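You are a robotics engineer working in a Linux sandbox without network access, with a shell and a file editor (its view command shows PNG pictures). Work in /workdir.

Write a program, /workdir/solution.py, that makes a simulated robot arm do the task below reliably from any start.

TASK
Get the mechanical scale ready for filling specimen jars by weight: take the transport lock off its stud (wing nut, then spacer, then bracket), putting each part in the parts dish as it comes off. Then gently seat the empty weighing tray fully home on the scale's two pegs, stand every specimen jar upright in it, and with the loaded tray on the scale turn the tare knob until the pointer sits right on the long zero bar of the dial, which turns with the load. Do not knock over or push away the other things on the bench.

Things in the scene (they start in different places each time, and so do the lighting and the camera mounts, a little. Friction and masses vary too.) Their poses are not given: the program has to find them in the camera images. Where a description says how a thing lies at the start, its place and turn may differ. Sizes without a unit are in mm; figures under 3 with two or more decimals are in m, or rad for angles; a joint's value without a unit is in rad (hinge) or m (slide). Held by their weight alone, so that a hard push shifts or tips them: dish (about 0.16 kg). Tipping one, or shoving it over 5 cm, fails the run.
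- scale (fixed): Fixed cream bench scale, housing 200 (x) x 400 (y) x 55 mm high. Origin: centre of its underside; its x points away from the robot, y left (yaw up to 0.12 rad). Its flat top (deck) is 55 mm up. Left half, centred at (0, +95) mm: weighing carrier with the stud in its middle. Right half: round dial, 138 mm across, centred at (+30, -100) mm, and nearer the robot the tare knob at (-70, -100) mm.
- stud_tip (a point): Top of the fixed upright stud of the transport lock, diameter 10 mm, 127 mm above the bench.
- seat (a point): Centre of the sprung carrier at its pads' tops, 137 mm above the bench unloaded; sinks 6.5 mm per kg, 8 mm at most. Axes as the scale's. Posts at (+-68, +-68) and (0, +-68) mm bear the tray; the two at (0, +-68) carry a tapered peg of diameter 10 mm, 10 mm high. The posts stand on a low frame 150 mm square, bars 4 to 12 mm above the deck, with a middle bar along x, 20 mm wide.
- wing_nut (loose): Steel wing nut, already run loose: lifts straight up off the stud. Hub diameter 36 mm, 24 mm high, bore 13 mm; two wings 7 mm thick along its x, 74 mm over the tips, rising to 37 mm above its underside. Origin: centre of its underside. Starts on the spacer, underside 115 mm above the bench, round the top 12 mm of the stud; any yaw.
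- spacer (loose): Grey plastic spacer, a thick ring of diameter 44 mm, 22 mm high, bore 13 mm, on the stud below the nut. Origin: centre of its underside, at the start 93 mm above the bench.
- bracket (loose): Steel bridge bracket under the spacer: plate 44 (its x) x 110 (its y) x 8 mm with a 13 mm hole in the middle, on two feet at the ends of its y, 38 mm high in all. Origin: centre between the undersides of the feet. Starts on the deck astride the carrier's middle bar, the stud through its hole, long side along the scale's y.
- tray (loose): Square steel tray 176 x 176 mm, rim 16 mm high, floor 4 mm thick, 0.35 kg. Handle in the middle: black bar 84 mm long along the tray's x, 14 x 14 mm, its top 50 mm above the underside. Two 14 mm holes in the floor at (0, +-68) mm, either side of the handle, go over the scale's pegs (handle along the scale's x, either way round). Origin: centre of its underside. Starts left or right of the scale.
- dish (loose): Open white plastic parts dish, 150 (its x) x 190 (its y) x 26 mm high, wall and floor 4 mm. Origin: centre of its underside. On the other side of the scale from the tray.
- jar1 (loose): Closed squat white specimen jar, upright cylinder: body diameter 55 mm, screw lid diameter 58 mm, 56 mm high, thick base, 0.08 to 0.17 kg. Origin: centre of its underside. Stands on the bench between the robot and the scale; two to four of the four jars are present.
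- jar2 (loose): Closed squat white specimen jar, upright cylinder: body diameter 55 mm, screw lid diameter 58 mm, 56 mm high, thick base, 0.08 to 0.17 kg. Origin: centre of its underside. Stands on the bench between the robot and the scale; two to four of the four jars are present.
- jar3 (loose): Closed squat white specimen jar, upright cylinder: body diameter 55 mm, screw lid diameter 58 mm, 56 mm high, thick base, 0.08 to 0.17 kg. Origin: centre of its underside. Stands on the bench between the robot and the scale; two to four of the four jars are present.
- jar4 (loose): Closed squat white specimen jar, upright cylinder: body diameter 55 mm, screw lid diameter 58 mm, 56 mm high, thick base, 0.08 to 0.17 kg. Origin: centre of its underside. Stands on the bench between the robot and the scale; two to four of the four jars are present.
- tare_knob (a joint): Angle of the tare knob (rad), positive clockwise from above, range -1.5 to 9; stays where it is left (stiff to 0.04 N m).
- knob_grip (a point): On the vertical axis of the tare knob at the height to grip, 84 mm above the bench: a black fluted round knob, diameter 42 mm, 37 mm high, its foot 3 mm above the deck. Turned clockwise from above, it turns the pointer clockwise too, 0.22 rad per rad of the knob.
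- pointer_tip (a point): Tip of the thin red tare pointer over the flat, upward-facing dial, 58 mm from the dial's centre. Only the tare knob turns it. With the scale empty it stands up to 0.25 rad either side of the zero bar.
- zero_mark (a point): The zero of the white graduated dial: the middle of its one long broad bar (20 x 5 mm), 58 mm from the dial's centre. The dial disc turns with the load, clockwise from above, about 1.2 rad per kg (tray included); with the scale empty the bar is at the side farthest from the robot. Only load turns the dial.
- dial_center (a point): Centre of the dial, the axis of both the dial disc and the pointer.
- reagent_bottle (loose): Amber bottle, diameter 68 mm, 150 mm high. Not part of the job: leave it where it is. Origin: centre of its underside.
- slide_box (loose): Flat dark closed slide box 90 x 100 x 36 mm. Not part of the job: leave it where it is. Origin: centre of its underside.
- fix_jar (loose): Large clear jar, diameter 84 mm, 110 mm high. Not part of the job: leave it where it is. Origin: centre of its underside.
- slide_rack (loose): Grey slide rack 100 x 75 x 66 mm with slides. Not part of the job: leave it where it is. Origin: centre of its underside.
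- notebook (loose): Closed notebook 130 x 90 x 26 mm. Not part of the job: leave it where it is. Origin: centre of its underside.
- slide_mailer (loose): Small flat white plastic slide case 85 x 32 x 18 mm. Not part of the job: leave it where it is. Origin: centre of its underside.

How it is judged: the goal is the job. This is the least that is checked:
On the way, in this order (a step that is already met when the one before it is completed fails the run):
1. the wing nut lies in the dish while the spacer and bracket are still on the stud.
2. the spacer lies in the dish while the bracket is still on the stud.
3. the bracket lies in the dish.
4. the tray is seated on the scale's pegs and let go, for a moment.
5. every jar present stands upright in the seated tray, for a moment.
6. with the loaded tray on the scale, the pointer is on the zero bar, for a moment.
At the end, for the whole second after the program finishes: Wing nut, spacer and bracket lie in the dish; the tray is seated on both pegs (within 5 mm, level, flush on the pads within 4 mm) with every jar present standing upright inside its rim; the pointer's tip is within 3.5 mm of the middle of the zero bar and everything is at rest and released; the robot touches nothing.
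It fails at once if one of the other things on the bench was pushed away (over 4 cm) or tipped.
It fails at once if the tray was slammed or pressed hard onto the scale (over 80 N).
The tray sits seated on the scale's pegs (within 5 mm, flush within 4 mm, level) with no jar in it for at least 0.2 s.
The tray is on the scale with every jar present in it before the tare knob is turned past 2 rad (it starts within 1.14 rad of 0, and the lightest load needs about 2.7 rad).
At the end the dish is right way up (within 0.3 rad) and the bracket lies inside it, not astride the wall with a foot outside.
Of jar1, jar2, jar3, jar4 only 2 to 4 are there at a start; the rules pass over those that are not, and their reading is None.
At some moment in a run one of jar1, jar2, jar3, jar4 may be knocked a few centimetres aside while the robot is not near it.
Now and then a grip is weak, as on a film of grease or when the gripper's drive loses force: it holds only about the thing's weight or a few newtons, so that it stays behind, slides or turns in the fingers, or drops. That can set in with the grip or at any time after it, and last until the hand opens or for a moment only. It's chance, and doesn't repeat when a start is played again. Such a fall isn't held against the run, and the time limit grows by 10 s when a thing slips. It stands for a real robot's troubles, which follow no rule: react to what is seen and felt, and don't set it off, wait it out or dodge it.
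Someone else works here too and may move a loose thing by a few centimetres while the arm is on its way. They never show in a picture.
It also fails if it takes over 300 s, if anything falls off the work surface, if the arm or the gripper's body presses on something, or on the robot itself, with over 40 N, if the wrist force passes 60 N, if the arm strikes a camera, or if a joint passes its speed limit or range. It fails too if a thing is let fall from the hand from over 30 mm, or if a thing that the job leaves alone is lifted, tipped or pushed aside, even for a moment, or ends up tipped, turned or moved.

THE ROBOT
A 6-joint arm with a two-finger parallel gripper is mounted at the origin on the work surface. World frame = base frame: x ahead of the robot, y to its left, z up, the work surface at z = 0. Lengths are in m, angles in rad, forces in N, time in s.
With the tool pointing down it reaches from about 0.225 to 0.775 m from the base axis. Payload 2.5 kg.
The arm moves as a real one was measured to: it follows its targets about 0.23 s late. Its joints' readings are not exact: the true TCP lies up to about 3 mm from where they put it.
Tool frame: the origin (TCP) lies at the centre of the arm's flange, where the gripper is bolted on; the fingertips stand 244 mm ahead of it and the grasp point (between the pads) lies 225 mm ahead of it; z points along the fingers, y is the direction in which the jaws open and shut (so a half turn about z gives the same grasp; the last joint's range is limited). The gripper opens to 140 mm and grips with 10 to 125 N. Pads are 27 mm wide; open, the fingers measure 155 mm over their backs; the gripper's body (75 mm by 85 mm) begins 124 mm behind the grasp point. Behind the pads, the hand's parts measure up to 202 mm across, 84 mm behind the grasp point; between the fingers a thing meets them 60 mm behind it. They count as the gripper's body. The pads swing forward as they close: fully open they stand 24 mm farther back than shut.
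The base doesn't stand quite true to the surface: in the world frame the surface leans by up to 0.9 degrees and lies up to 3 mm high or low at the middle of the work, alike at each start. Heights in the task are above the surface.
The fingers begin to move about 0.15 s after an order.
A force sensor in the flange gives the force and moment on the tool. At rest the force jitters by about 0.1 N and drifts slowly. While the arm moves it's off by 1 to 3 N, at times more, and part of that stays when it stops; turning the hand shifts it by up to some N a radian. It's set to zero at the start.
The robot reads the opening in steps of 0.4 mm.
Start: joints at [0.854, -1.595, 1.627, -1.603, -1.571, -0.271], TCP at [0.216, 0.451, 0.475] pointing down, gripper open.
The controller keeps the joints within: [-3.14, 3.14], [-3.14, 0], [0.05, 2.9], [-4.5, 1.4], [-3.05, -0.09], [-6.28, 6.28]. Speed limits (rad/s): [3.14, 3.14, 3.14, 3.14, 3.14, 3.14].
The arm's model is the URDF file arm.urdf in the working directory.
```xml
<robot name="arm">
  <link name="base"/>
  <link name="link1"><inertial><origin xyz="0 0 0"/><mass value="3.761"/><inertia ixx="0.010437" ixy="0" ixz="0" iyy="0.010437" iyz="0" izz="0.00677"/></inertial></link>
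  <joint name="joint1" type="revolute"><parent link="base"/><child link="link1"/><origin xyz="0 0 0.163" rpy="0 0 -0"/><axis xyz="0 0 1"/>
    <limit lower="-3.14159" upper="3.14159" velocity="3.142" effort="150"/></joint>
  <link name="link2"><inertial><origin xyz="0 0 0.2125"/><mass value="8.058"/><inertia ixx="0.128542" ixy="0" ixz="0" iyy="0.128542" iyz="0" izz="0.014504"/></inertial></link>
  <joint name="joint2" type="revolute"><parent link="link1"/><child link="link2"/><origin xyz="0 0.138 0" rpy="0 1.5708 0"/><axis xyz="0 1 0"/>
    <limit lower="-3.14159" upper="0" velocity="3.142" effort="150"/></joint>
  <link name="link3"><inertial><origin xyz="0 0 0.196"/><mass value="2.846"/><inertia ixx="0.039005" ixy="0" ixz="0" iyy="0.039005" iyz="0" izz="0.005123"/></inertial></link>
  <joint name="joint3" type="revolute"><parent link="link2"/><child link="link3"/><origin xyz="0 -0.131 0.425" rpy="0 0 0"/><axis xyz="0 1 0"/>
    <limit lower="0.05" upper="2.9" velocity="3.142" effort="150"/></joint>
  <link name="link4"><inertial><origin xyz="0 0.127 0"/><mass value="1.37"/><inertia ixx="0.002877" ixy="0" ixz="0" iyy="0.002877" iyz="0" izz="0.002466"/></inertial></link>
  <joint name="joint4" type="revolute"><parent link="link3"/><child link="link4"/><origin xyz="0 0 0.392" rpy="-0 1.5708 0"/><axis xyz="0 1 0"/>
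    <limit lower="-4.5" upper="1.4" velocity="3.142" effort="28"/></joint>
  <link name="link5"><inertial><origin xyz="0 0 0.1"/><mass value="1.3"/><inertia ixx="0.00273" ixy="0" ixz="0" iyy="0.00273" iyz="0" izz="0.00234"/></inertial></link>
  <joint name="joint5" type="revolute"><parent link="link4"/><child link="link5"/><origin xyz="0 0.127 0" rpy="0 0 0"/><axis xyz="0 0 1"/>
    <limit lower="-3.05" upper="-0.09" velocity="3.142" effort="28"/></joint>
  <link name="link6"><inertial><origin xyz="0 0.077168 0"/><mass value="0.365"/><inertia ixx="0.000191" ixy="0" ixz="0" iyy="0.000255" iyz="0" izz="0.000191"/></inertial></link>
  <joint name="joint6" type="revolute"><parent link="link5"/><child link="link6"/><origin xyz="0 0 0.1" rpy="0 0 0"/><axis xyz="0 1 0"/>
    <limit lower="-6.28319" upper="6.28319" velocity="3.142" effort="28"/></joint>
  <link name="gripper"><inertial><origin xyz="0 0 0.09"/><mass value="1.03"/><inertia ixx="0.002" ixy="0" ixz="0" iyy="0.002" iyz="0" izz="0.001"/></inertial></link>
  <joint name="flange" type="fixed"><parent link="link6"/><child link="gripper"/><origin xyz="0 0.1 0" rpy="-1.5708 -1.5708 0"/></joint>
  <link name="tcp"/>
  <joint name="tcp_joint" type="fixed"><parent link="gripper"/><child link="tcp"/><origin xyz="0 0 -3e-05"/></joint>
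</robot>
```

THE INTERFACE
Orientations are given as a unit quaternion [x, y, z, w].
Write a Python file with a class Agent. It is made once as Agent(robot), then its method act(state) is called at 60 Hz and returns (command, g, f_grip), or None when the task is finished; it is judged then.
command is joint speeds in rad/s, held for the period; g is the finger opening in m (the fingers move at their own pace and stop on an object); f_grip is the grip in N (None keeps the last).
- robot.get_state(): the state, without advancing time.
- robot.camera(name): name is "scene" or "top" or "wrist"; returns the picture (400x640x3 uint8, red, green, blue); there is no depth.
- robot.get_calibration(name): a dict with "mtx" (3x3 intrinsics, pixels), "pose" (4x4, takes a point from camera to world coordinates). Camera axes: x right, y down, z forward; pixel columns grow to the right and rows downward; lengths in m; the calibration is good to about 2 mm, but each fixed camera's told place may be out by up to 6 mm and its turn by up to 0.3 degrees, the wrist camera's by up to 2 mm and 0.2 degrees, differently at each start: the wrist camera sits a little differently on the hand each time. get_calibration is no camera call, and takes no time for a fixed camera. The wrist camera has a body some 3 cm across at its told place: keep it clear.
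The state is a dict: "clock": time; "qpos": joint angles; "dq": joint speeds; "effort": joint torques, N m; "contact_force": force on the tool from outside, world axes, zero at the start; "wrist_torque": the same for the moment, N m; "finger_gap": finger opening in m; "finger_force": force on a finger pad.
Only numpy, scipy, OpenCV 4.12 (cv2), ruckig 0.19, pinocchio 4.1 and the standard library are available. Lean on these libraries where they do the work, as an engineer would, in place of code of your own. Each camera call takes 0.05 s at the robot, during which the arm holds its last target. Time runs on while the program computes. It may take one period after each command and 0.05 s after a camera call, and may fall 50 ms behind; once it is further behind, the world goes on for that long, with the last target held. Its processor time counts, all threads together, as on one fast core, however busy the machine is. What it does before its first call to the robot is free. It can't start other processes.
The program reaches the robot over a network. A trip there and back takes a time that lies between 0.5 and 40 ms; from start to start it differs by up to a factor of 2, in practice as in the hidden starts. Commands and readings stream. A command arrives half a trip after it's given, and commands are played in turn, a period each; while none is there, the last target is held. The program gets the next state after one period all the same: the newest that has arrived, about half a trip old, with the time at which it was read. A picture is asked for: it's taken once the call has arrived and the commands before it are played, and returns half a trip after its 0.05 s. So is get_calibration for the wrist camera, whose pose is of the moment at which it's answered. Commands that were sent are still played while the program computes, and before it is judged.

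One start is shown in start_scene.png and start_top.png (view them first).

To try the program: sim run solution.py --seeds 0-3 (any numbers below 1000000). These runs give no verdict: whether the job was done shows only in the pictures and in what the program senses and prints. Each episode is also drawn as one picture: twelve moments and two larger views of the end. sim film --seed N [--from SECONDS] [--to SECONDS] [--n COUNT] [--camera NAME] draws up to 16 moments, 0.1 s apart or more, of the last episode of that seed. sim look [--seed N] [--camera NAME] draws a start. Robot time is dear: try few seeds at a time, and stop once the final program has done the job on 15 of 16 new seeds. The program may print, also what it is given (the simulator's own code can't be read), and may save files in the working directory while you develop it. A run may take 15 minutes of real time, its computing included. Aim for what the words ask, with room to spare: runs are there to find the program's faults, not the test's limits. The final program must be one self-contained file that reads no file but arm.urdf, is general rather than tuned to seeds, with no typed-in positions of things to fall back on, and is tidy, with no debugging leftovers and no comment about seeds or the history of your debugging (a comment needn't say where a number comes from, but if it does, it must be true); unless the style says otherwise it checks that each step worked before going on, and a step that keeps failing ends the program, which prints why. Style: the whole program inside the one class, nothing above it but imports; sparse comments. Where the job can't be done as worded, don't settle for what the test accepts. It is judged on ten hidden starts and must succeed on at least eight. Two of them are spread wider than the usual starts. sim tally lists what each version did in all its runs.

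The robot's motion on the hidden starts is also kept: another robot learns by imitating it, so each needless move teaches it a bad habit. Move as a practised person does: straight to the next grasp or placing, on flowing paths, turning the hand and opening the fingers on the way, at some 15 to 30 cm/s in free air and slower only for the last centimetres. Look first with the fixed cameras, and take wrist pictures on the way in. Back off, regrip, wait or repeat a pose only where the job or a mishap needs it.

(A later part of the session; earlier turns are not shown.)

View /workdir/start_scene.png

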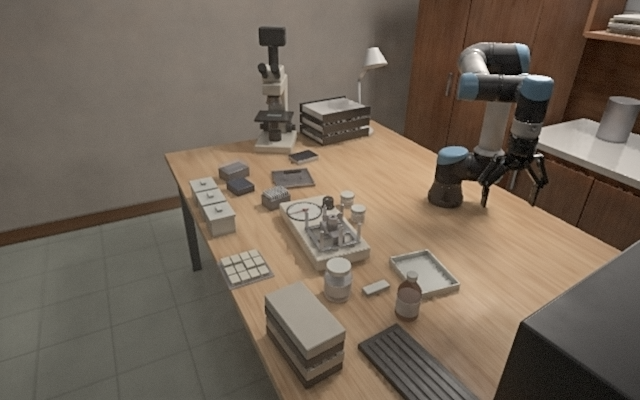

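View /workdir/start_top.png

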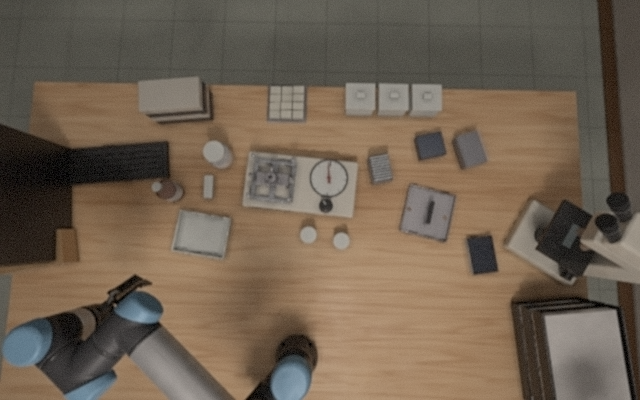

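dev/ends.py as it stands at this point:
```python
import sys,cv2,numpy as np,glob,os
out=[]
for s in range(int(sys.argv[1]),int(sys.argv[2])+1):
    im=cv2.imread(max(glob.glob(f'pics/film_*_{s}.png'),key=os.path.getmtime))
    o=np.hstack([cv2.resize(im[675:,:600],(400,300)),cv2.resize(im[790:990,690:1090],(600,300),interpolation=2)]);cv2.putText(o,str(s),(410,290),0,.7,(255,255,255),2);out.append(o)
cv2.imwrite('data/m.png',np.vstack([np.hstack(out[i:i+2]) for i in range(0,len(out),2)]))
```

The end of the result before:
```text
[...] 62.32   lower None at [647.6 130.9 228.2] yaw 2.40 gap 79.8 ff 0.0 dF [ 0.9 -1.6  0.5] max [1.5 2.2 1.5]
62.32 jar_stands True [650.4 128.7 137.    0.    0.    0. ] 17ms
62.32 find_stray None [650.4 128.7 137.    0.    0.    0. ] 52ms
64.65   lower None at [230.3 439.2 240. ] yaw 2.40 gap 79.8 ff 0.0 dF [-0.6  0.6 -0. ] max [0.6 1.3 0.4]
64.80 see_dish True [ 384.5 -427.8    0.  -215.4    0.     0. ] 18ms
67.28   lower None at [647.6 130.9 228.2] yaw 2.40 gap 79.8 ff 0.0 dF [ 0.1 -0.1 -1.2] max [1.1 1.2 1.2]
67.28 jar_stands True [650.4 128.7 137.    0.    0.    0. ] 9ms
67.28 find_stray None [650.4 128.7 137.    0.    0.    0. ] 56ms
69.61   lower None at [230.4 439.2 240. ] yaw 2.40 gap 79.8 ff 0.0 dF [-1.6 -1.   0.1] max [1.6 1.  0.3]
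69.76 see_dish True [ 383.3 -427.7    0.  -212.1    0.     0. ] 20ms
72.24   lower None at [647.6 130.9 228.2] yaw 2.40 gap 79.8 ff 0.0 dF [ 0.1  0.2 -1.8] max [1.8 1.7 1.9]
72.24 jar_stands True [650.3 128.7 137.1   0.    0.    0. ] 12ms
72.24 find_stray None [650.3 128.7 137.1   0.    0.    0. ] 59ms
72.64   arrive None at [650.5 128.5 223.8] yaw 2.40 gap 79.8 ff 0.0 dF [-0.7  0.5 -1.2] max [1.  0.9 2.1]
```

```bash
cd /workdir && awk 'length>120' solution.py; md5sum solution.py; sim run solution.py --seeds 108-115; python3 dev/ends.py 108 115
```

View /workdir/data/m.png

```text
6a3362d8eed904b900ae550d61cc1fbf  solution.py
seed 108: ran (54.84 s, 0.26 s of it while the program computed)
  peaks (forces smoothed over 0.04 s; joint_speed as a share of its limit): {'wrist_N': 19.94, 'joint_speed': 0.54}; upsets: ['dish was moved 27 mm at 5.9 s']
  printed:
    Mishap while moving the spacer to the dish: it slipped out of the fingers
    Done: lock in the dish, tray seated and loaded, pointer on zero.
seed 109: ran (58.9 s, 0.33 s of it while the program computed)
  peaks (forces smoothed over 0.04 s; joint_speed as a share of its limit): {'wrist_N': 25.05, 'joint_speed': 0.54}
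  printed:
    Done: lock in the dish, tray seated and loaded, pointer on zero.
seed 110: ran (66.77 s, 0.27 s of it while the program computed)
  peaks (forces smoothed over 0.04 s; joint_speed as a share of its limit): {'wrist_N': 31.89, 'joint_speed': 0.54}; upsets: ['jar3 knocked at 52.4 s']
  printed:
    Mishap while moving the bracket to the dish: it slipped out of the fingers
    Done: lock in the dish, tray seated and loaded, pointer on zero.
seed 111: ran (57.08 s, 0.33 s of it while the program computed)
  peaks (forces smoothed over 0.04 s; joint_speed as a share of its limit): {'wrist_N': 16.43, 'joint_speed': 0.55}; upsets: ['jar1 knocked at 13.7 s']
  printed:
    Mishap while loading a jar: the wrist camera does not find what it is after
    Done: lock in the dish, tray seated and loaded, pointer on zero.
seed 112: ran (63.58 s, 0.27 s of it while the program computed)
  peaks (forces smoothed over 0.04 s; joint_speed as a share of its limit): {'wrist_N': 18.8, 'joint_speed': 0.54}; upsets: ['jar1 knocked at 57.4 s']
  printed:
    Mishap while moving the wing nut to the dish: it slipped out of the fingers
    Done: lock in the dish, tray seated and loaded, pointer on zero.
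seed 113: ran (54.05 s, 0.27 s of it while the program computed)
  peaks (forces smoothed over 0.04 s; joint_speed as a share of its limit): {'wrist_N': 9.7, 'joint_speed': 0.54}
  printed:
    Done: lock in the dish, tray seated and loaded, pointer on zero.
seed 114: ran (56.73 s, 0.28 s of it while the program computed)
  peaks (forces smoothed over 0.04 s; joint_speed as a share of its limit): {'wrist_N': 11.9, 'joint_speed': 0.55}; upsets: ['jar1 knocked at 9.5 s']
  printed:
    Done: lock in the dish, tray seated and loaded, pointer on zero.
seed 115: ran (69.99 s, 0.25 s of it while the program computed)
  peaks (forces smoothed over 0.04 s; joint_speed as a share of its limit): {'wrist_N': 36.06, 'joint_speed': 0.54}; upsets: ['jar1 knocked at 36.5 s']
  printed:
    Mishap while moving the bracket to the dish: it slipped out of the fingers
    Mishap while seating the tray: it slipped out of the fingers
    Done: lock in the dish, tray seated and loaded, pointer on zero.
seed 108 drawn, picture: /workdir/pics/film_45_108.png
seed 109 drawn, picture: /workdir/pics/film_45_109.png
seed 110 drawn, picture: /workdir/pics/film_45_110.png
seed 111 drawn, picture: /workdir/pics/film_45_111.png
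seed 112 drawn, picture: /workdir/pics/film_45_112.png
seed 113 drawn, picture: /workdir/pics/film_45_113.png
seed 114 drawn, picture: /workdir/pics/film_45_114.png
seed 115 drawn, picture: /workdir/pics/film_45_115.png
8 run
```

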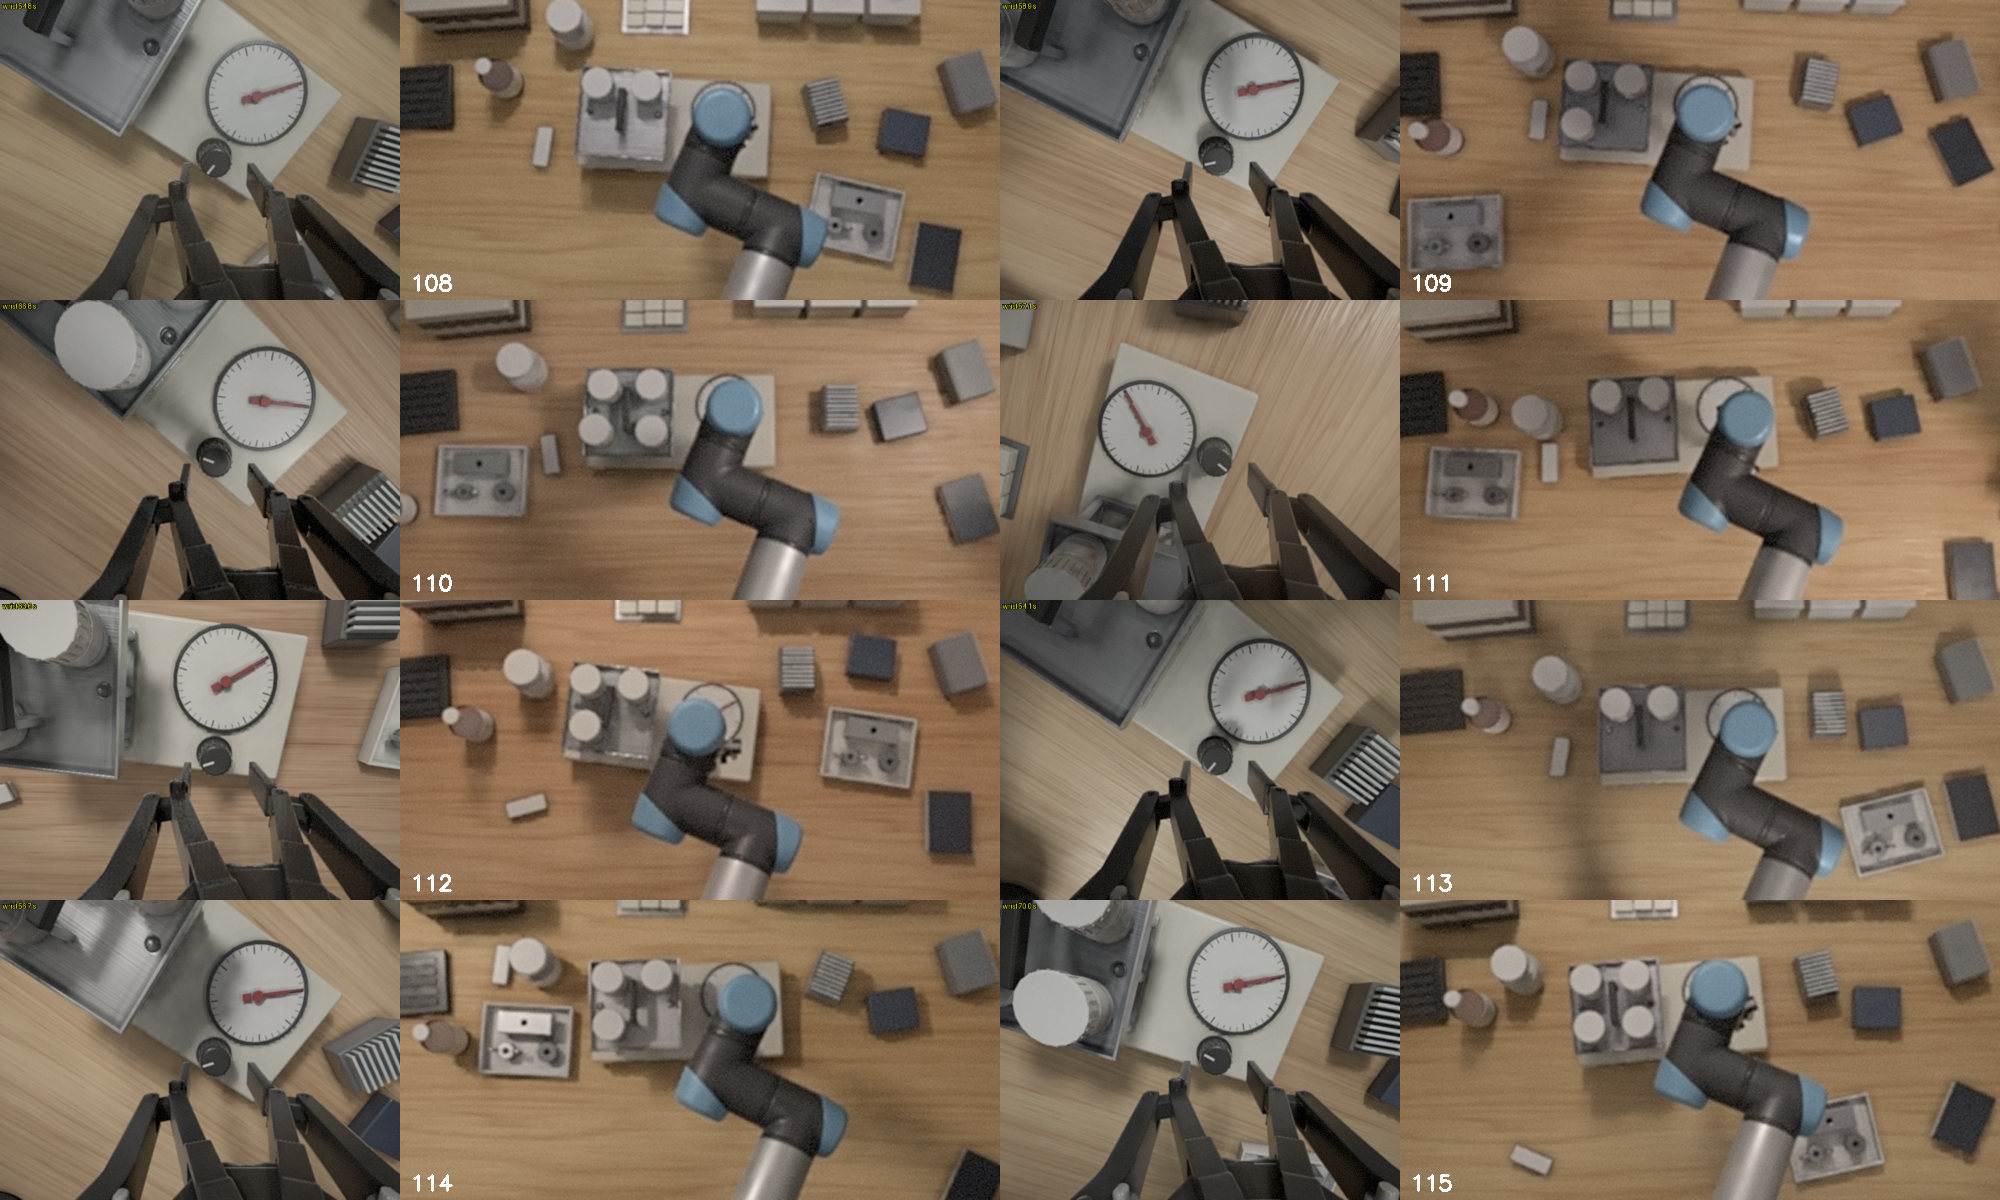

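```bash
cd /workdir && md5sum solution.py; sim film --seed 111 --camera wrist --from 31 --to 46 --n 16; sim run solution.py --seeds 116-123; python3 dev/ends.py 116 123; cp $(ls -t pics/part_*_111.png | head -1) data/m2.png
```

View /workdir/data/m.png

View /workdir/data/m2.png

```text
6a3362d8eed904b900ae550d61cc1fbf  solution.py
picture: /workdir/pics/part_7_111.png
seed 116: ran (50.23 s, 0.27 s of it while the program computed)
  peaks (forces smoothed over 0.04 s; joint_speed as a share of its limit): {'wrist_N': 8.61, 'joint_speed': 0.54}
  printed:
    Done: lock in the dish, tray seated and loaded, pointer on zero.
seed 117: ran (55.74 s, 0.28 s of it while the program computed)
  peaks (forces smoothed over 0.04 s; joint_speed as a share of its limit): {'wrist_N': 18.23, 'joint_speed': 0.54}; upsets: ['dish was moved 29 mm at 6.9 s']
  printed:
    Mishap while loading a jar: it slipped out of the fingers
    Done: lock in the dish, tray seated and loaded, pointer on zero.
seed 118: ran (57.59 s, 0.33 s of it while the program computed)
  peaks (forces smoothed over 0.04 s; joint_speed as a share of its limit): {'wrist_N': 20.3, 'joint_speed': 0.54}; upsets: ['dish was moved 15 mm at 6.0 s', 'jar2 knocked at 25.8 s']
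  printed:
    Done: lock in the dish, tray seated and loaded, pointer on zero.
seed 119: ran (55.47 s, 0.27 s of it while the program computed)
  peaks (forces smoothed over 0.04 s; joint_speed as a share of its limit): {'wrist_N': 7.55, 'joint_speed': 0.54}; upsets: ['dish was moved 27 mm at 6.9 s', 'jar4 knocked at 41.6 s']
  printed:
    Done: lock in the dish, tray seated and loaded, pointer on zero.
seed 120: ran (48.45 s, 0.33 s of it while the program computed)
  peaks (forces smoothed over 0.04 s; joint_speed as a share of its limit): {'wrist_N': 10.42, 'joint_speed': 0.54}
  printed:
    Done: lock in the dish, tray seated and loaded, pointer on zero.
seed 121: ran (65.03 s, 0.28 s of it while the program computed)
  peaks (forces smoothed over 0.04 s; joint_speed as a share of its limit): {'wrist_N': 11.57, 'joint_speed': 0.54}; upsets: ['dish was moved 15 mm at 6.5 s']
  printed:
    Done: lock in the dish, tray seated and loaded, pointer on zero.
seed 122: ran (49.09 s, 0.3 s of it while the program computed)
  peaks (forces smoothed over 0.04 s; joint_speed as a share of its limit): {'wrist_N': 22.05, 'joint_speed': 0.54}; upsets: ['dish was moved 25 mm at 5.8 s']
  printed:
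    Done: lock in the dish, tray seated and loaded, pointer on zero.
seed 123: ran (49.96 s, 0.28 s of it while the program computed)
  peaks (forces smoothed over 0.04 s; joint_speed as a share of its limit): {'wrist_N': 14.41, 'joint_speed': 0.54}; upsets: ['dish was moved 18 mm at 5.4 s']
  printed:
    Done: lock in the dish, tray seated and loaded, pointer on zero.
seed 116 drawn, picture: /workdir/pics/film_53_116.png
seed 117 drawn, picture: /workdir/pics/film_53_117.png
seed 118 drawn, picture: /workdir/pics/film_53_118.png
seed 119 drawn, picture: /workdir/pics/film_53_119.png
seed 120 drawn, picture: /workdir/pics/film_53_120.png
seed 121 drawn, picture: /workdir/pics/film_53_121.png
seed 122 drawn, picture: /workdir/pics/film_53_122.png
seed 123 drawn, picture: /workdir/pics/film_53_123.png
8 run
```

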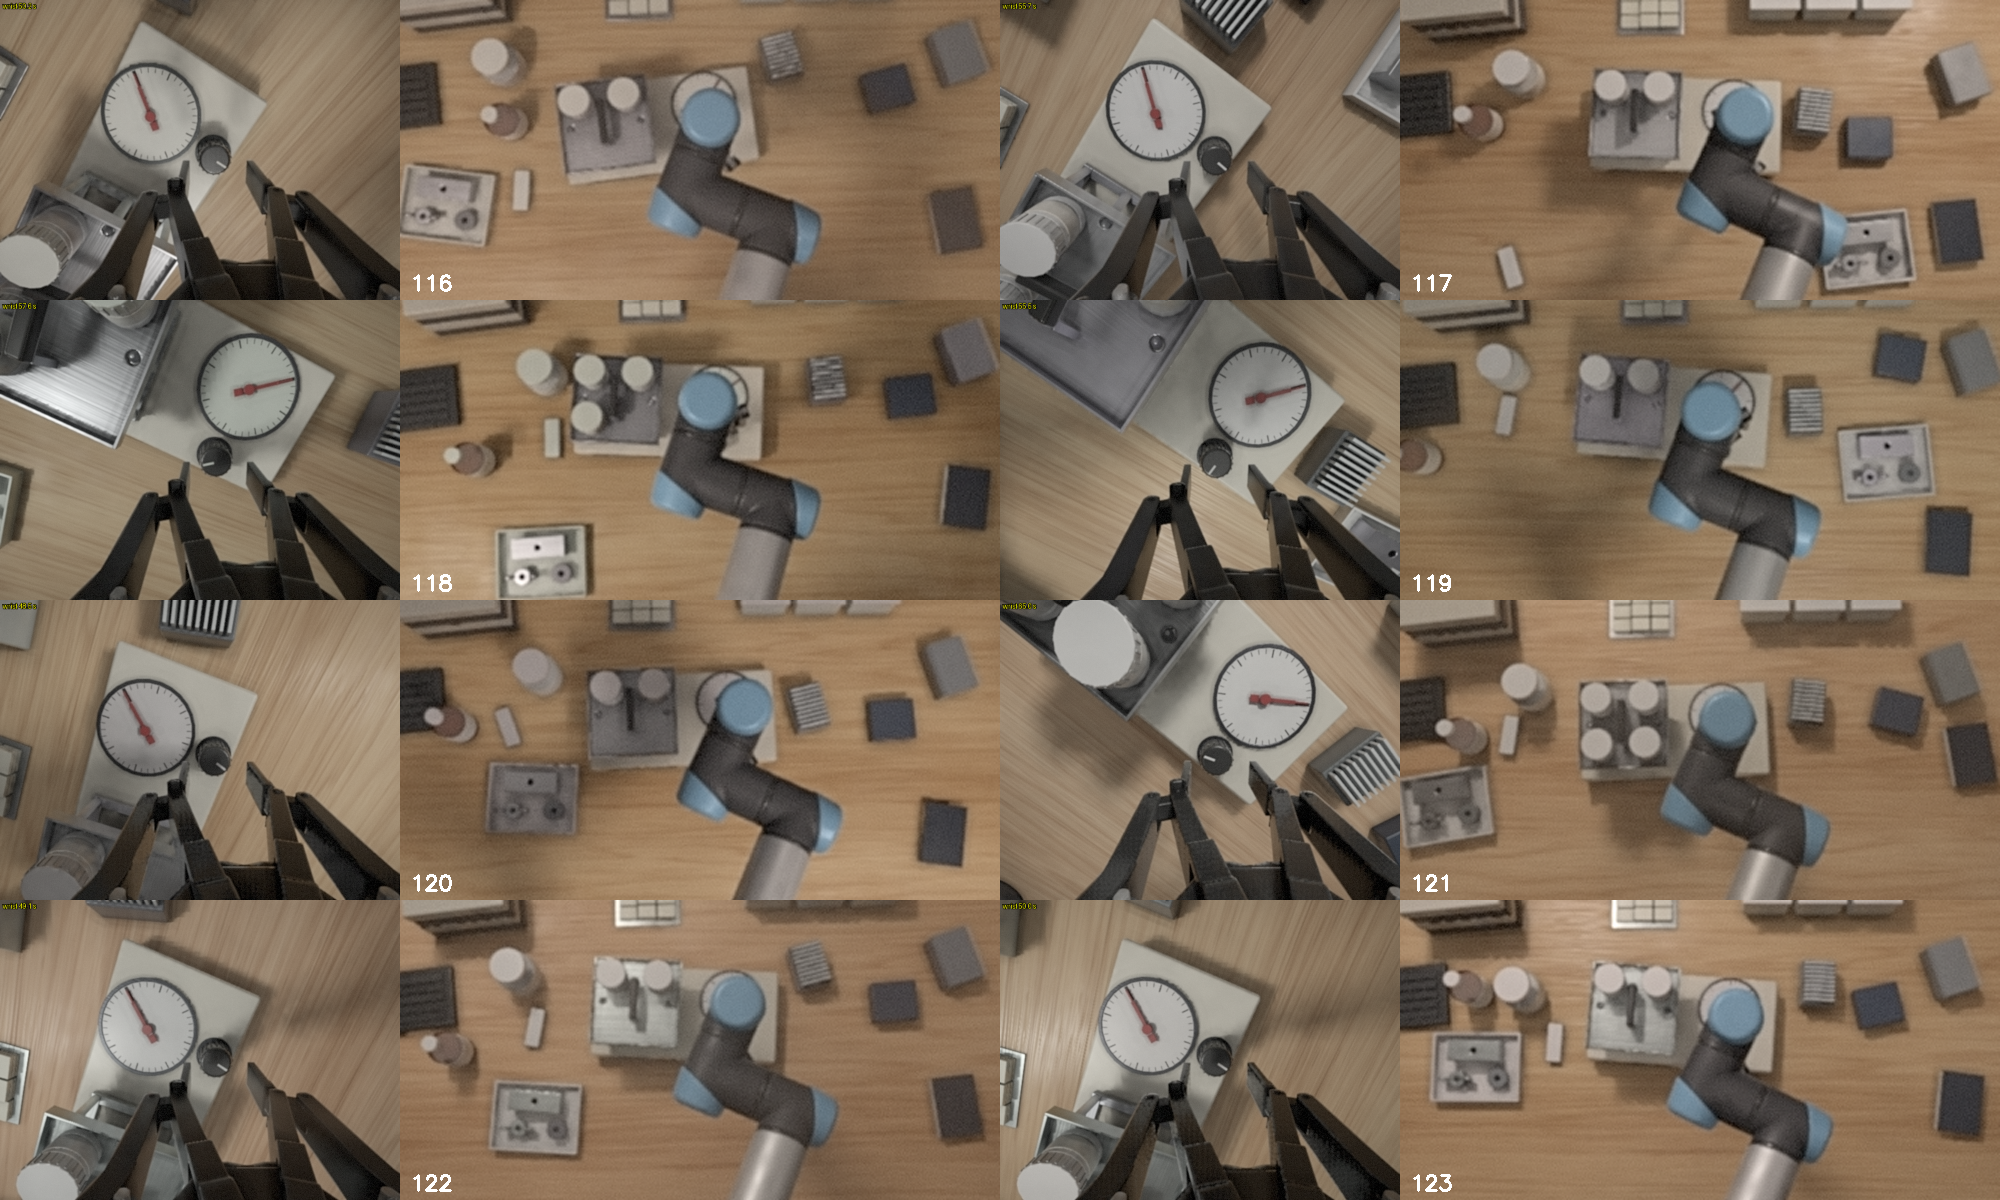

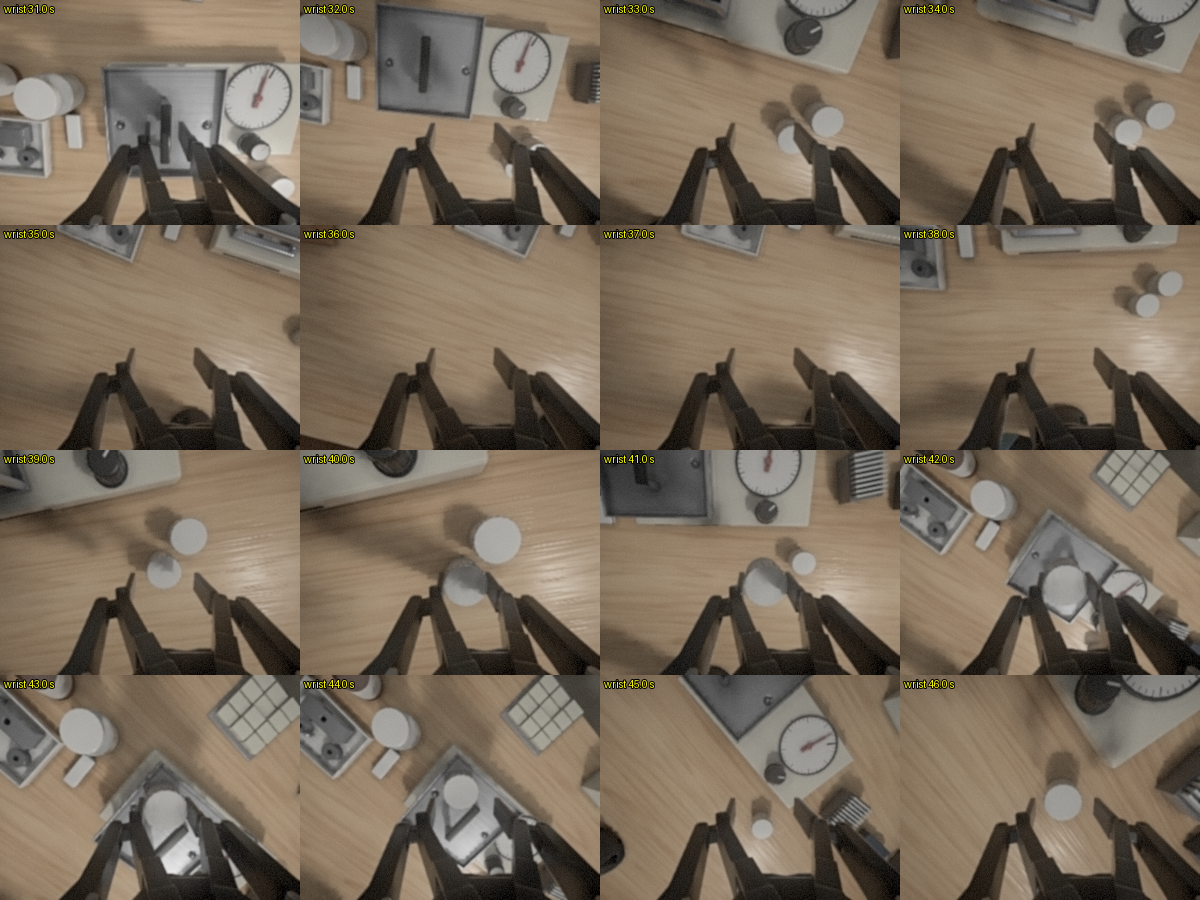

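```bash
cd /workdir && md5sum solution.py; sim tally | tail -40; python3 - <<'EOF'
import ast,re
src=open('solution.py').read();t=ast.parse(src)
print([type(n).__name__ for n in t.body])
print('unused',[f.name for f in t.body[-1].body if isinstance(f,ast.FunctionDef) and len(re.findall(r'\b'+f.name+r'\b',src))<2])
EOF
grep -n -i "seed\|debug\|open(\|pickle\|imwrite\|print(" solution.py
```

```text
6a3362d8eed904b900ae550d61cc1fbf  solution.py
versions 1-8: 10 runs
version 9, dev/rec.py: 1 runs, on seeds 6; peak wrist force 3 N, highest fall 22 mm, largest shift of a thing to be left alone 0 mm
version 10, dev/rec.py: 1 runs, on seeds 6; peak wrist force 45 N, highest fall 110 mm, largest shift of a thing to be left alone 0 mm
version 11, dev/rec.py: 1 runs, on seeds 7; peak wrist force 17 N, highest fall 142 mm, largest shift of a thing to be left alone 0 mm
version 12, dev/rec.py: 1 runs, on seeds 11; peak wrist force 35 N, highest fall 54 mm, largest shift of a thing to be left alone 0 mm
version 13, dev/rec.py: 4 runs, on seeds 8,10,21,49; peak wrist force 31 N, highest fall 0 mm, largest shift of a thing to be left alone 0 mm
version 14, dev/rec.py: 4 runs, on seeds 32,38,43,49; peak wrist force 35 N, highest fall 0 mm, largest shift of a thing to be left alone 0 mm
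version 15, dev/rec.py: 4 runs, on seeds 15,17,45,48; peak wrist force 36 N, highest fall 0 mm, largest shift of a thing to be left alone 0 mm
version 16, solution.py: 8 runs, on seeds 100-107; peak wrist force 34 N, highest fall 1 mm, largest shift of a thing to be left alone 0 mm
version 17, dev/rec.py: 1 runs, on seeds 105; peak wrist force 19 N, highest fall 0 mm, largest shift of a thing to be left alone 0 mm
version 18, dev/rec.py: 1 runs, on seeds 105; peak wrist force 66 N, highest fall 1 mm, largest shift of a thing to be left alone 0 mm
version 19, dev/rec.py: 1 runs, on seeds 105; peak wrist force 8 N, highest fall 0 mm, largest shift of a thing to be left alone 0 mm
version 20, solution.py as it stands: 16 runs, on seeds 108-123; peak wrist force 36 N, highest fall 0 mm, largest shift of a thing to be left alone 3 mm
['ImportFrom', 'ImportFrom', 'Import', 'Import', 'Import', 'Import', 'ImportFrom', 'ImportFrom', 'ImportFrom', 'ClassDef']
unused ['__init__', 'act']
99:            print(f"Stopped: {why}")
138:                print("Done: lock in the dish, tray seated and loaded, pointer on zero.")
150:                print(f"Mishap while {what}: {why}")
```

```bash
cd /workdir && sim tally --help 2>&1 | head; sim film --seed 115 --camera top --from 0 --to 69.9 --n 2; python3 -c "
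import cv2,glob
for f in ['pics/part_4_105.png']+glob.glob('pics/part_*_115.png'):print(f,cv2.imread(f).shape)"; sim film --seed 115 --camera wrist --from 25 --to 34 --n 16; cp $(ls -t pics/part_*_115.png | head -1) data/m2.png
```

View /workdir/data/m2.png

```text
usage: sim tally [-h] [program]

positional arguments:
  program

options:
  -h, --help  show this help message and exit
picture: /workdir/pics/part_8_115.png
pics/part_4_105.png (450, 1200, 3)
pics/part_8_115.png (450, 1200, 3)
picture: /workdir/pics/part_9_115.png
```

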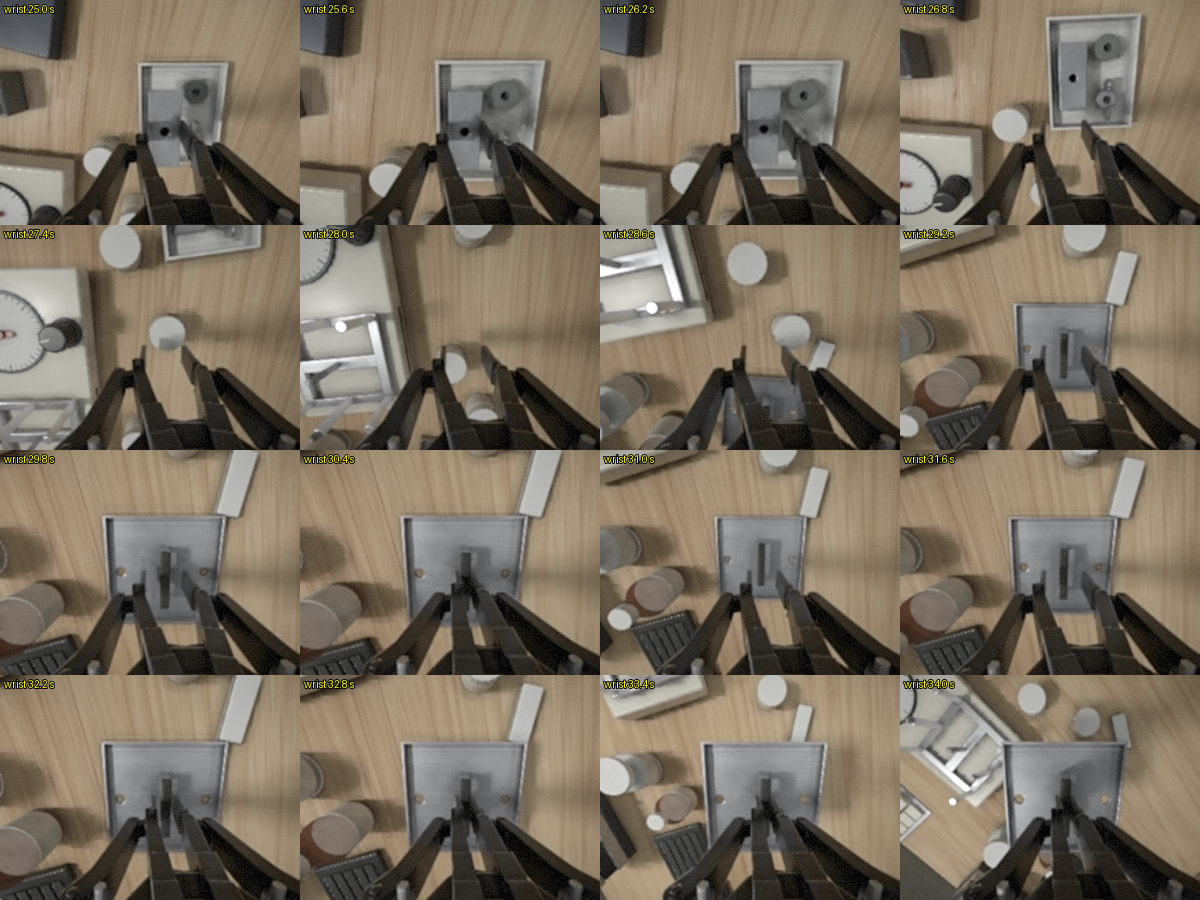

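```bash
cd /workdir && for s in $(seq 108 123); do sim film --seed $s --camera top --n 2 >/dev/null; done; cat > dev/diff.py <<'EOF'
import cv2,glob,os,numpy as np
out=[]
for s in range(108,124):
    im=cv2.imread(max(glob.glob(f'pics/part_*_{s}.png'),key=os.path.getmtime)).astype(np.float32)
    a,b=[cv2.GaussianBlur(x[130:340,40:520],(0,0),.8) for x in (im[:,:600],im[:,600:])]
    d=np.log(b[...,0]+10)-np.log(a[...,0]+10);d-=np.median(d)
    o=np.clip(128+450*d,0,255).astype(np.uint8);o=cv2.resize(o,None,fx=1.04,fy=1.3);cv2.putText(o,str(s),(5,20),0,.6,255,2);out.append(o)
cv2.imwrite('data/m.png',np.vstack([np.hstack(out[i:i+4]) for i in range(0,16,4)]))
EOF
python3 dev/diff.py
```

View /workdir/data/m.png

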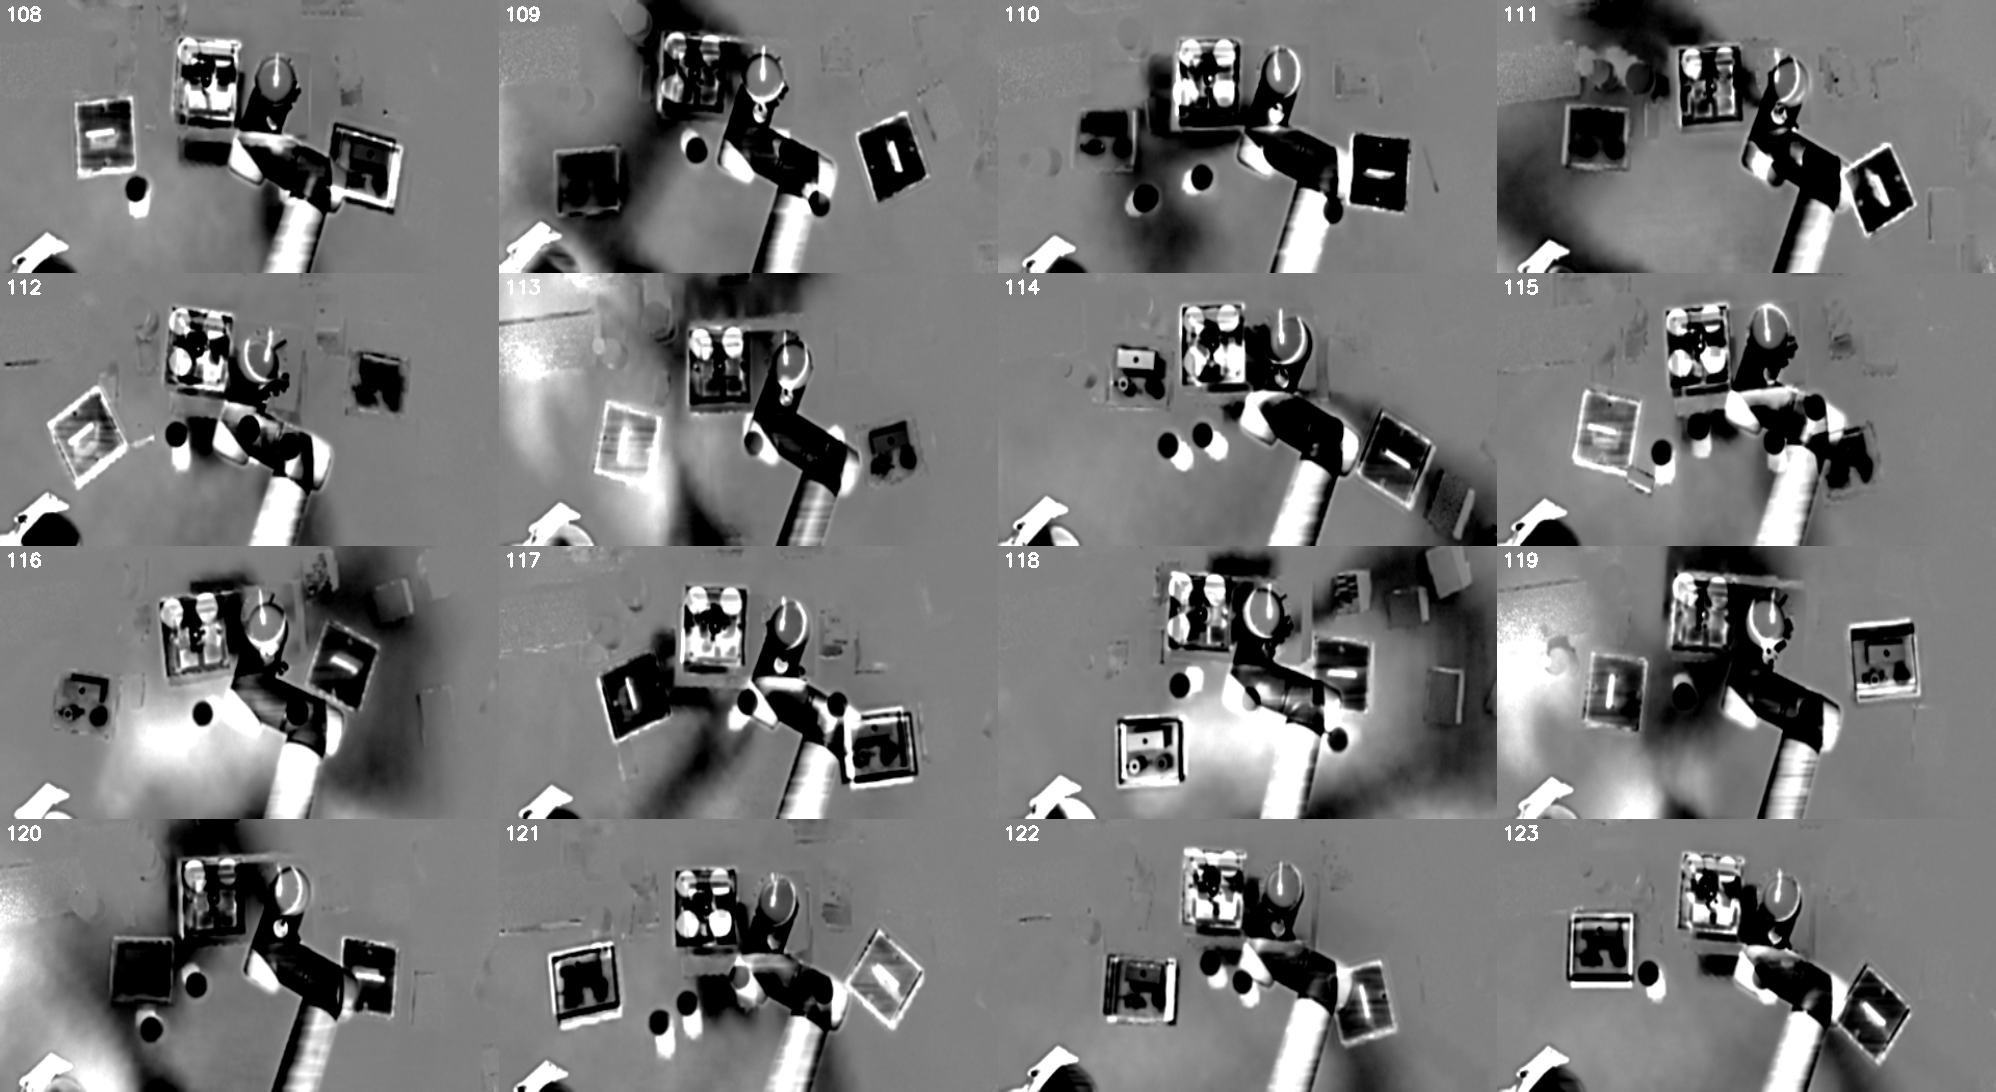

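```bash
cd /workdir && cat > dev/when.py <<'EOF'
import cv2,subprocess,numpy as np
out=[]
for t in (3,26,35.8,37.5,45,52,58,69):
    f=subprocess.run(f'sim film --seed 115 --camera top --from 0 --to {t} --n 2',shell=True,capture_output=True,text=True).stdout.split()[-1]
    im=cv2.imread(f);a,b=[x[268:312,150:204] for x in (im[:,:600],im[:,600:])]
    d=np.log(b[...,0]+10.)-np.log(a[...,0]+10.);d-=np.median(d)
    o=np.vstack([b,cv2.cvtColor(np.clip(128+450*d,0,255).astype(np.uint8),8)]);o=cv2.resize(o,None,fx=4,fy=4,interpolation=2);cv2.putText(o,str(t),(5,20),0,.6,(255,255,255),2);out.append(o)
cv2.imwrite('data/m.png',np.hstack(out))
EOF
python3 dev/when.py
```

View /workdir/data/m.png

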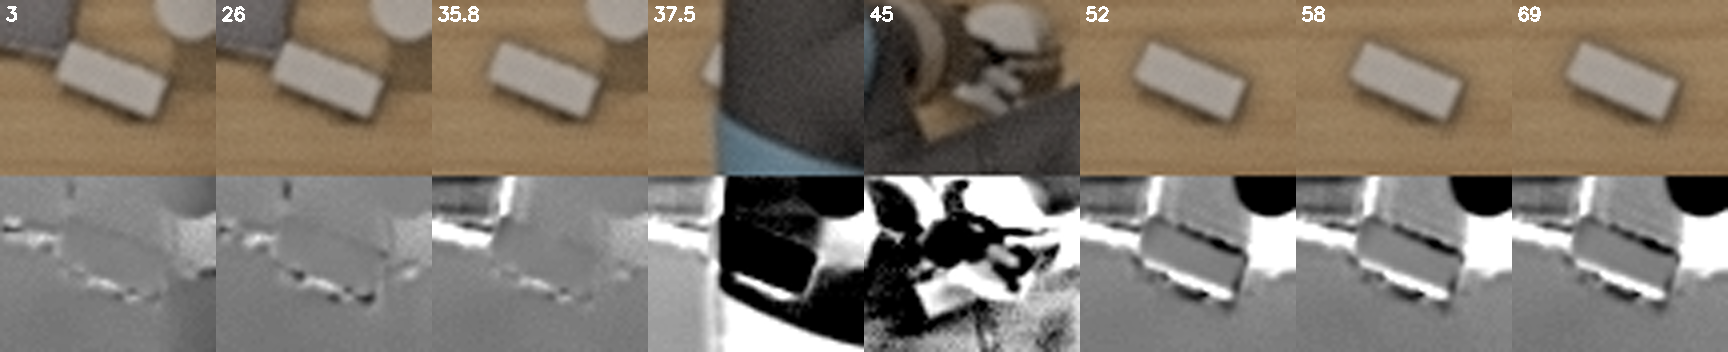

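```bash
cd /workdir && sed -i 's/for t in (.*):/for t in (36.3,36.6,36.8,37.0,41,41.6,42.2,47.5):/' dev/when.py && python3 dev/when.py; sim film --seed 115 --camera wrist --from 43.2 --to 46 --n 8; cp $(ls -t pics/part_*_115.png | head -1) data/m2.png
```

View /workdir/data/m.png

View /workdir/data/m2.png

```text
picture: /workdir/pics/part_42_115.png
```

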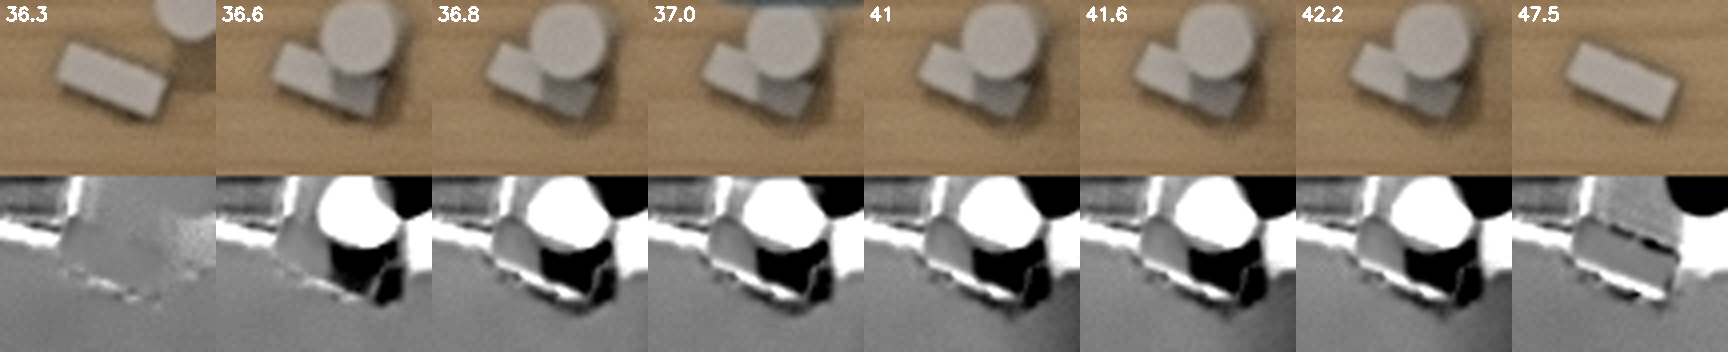

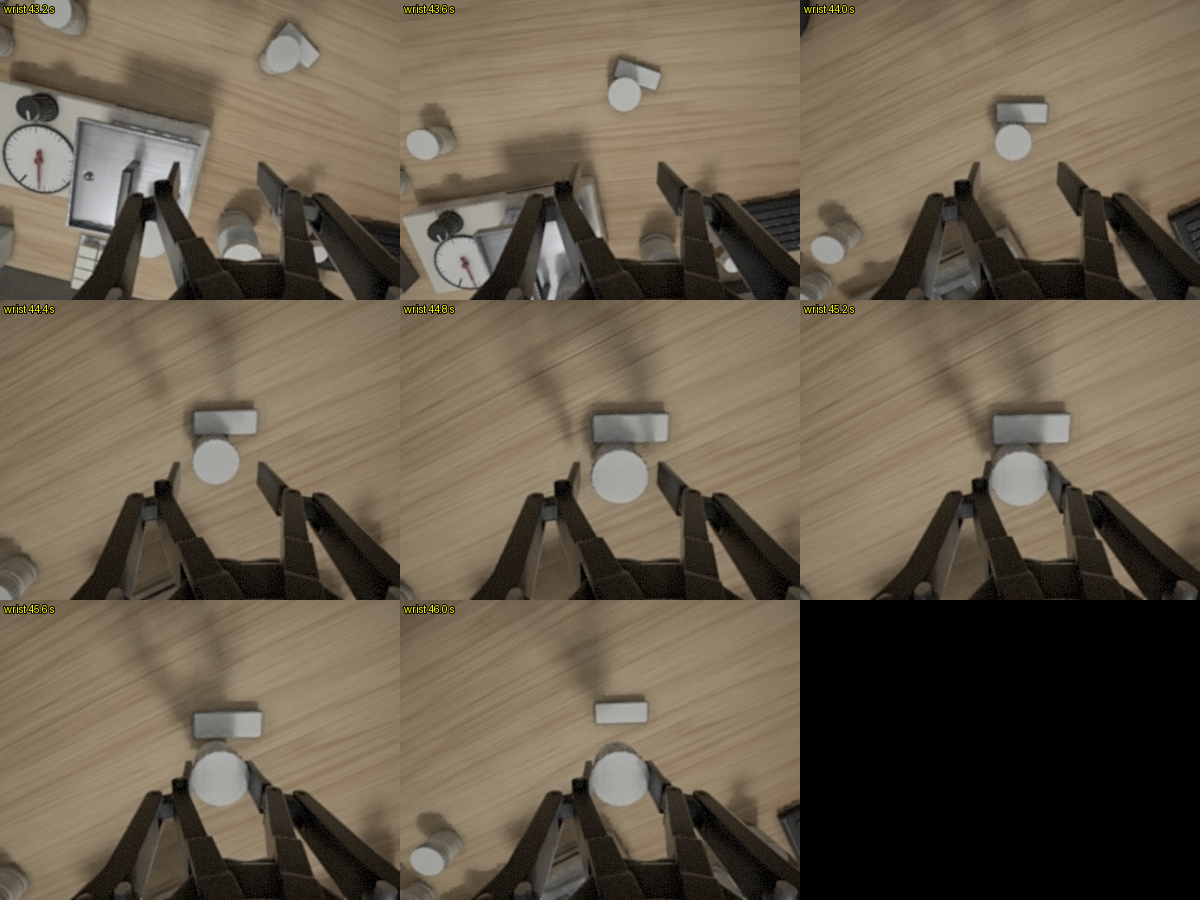

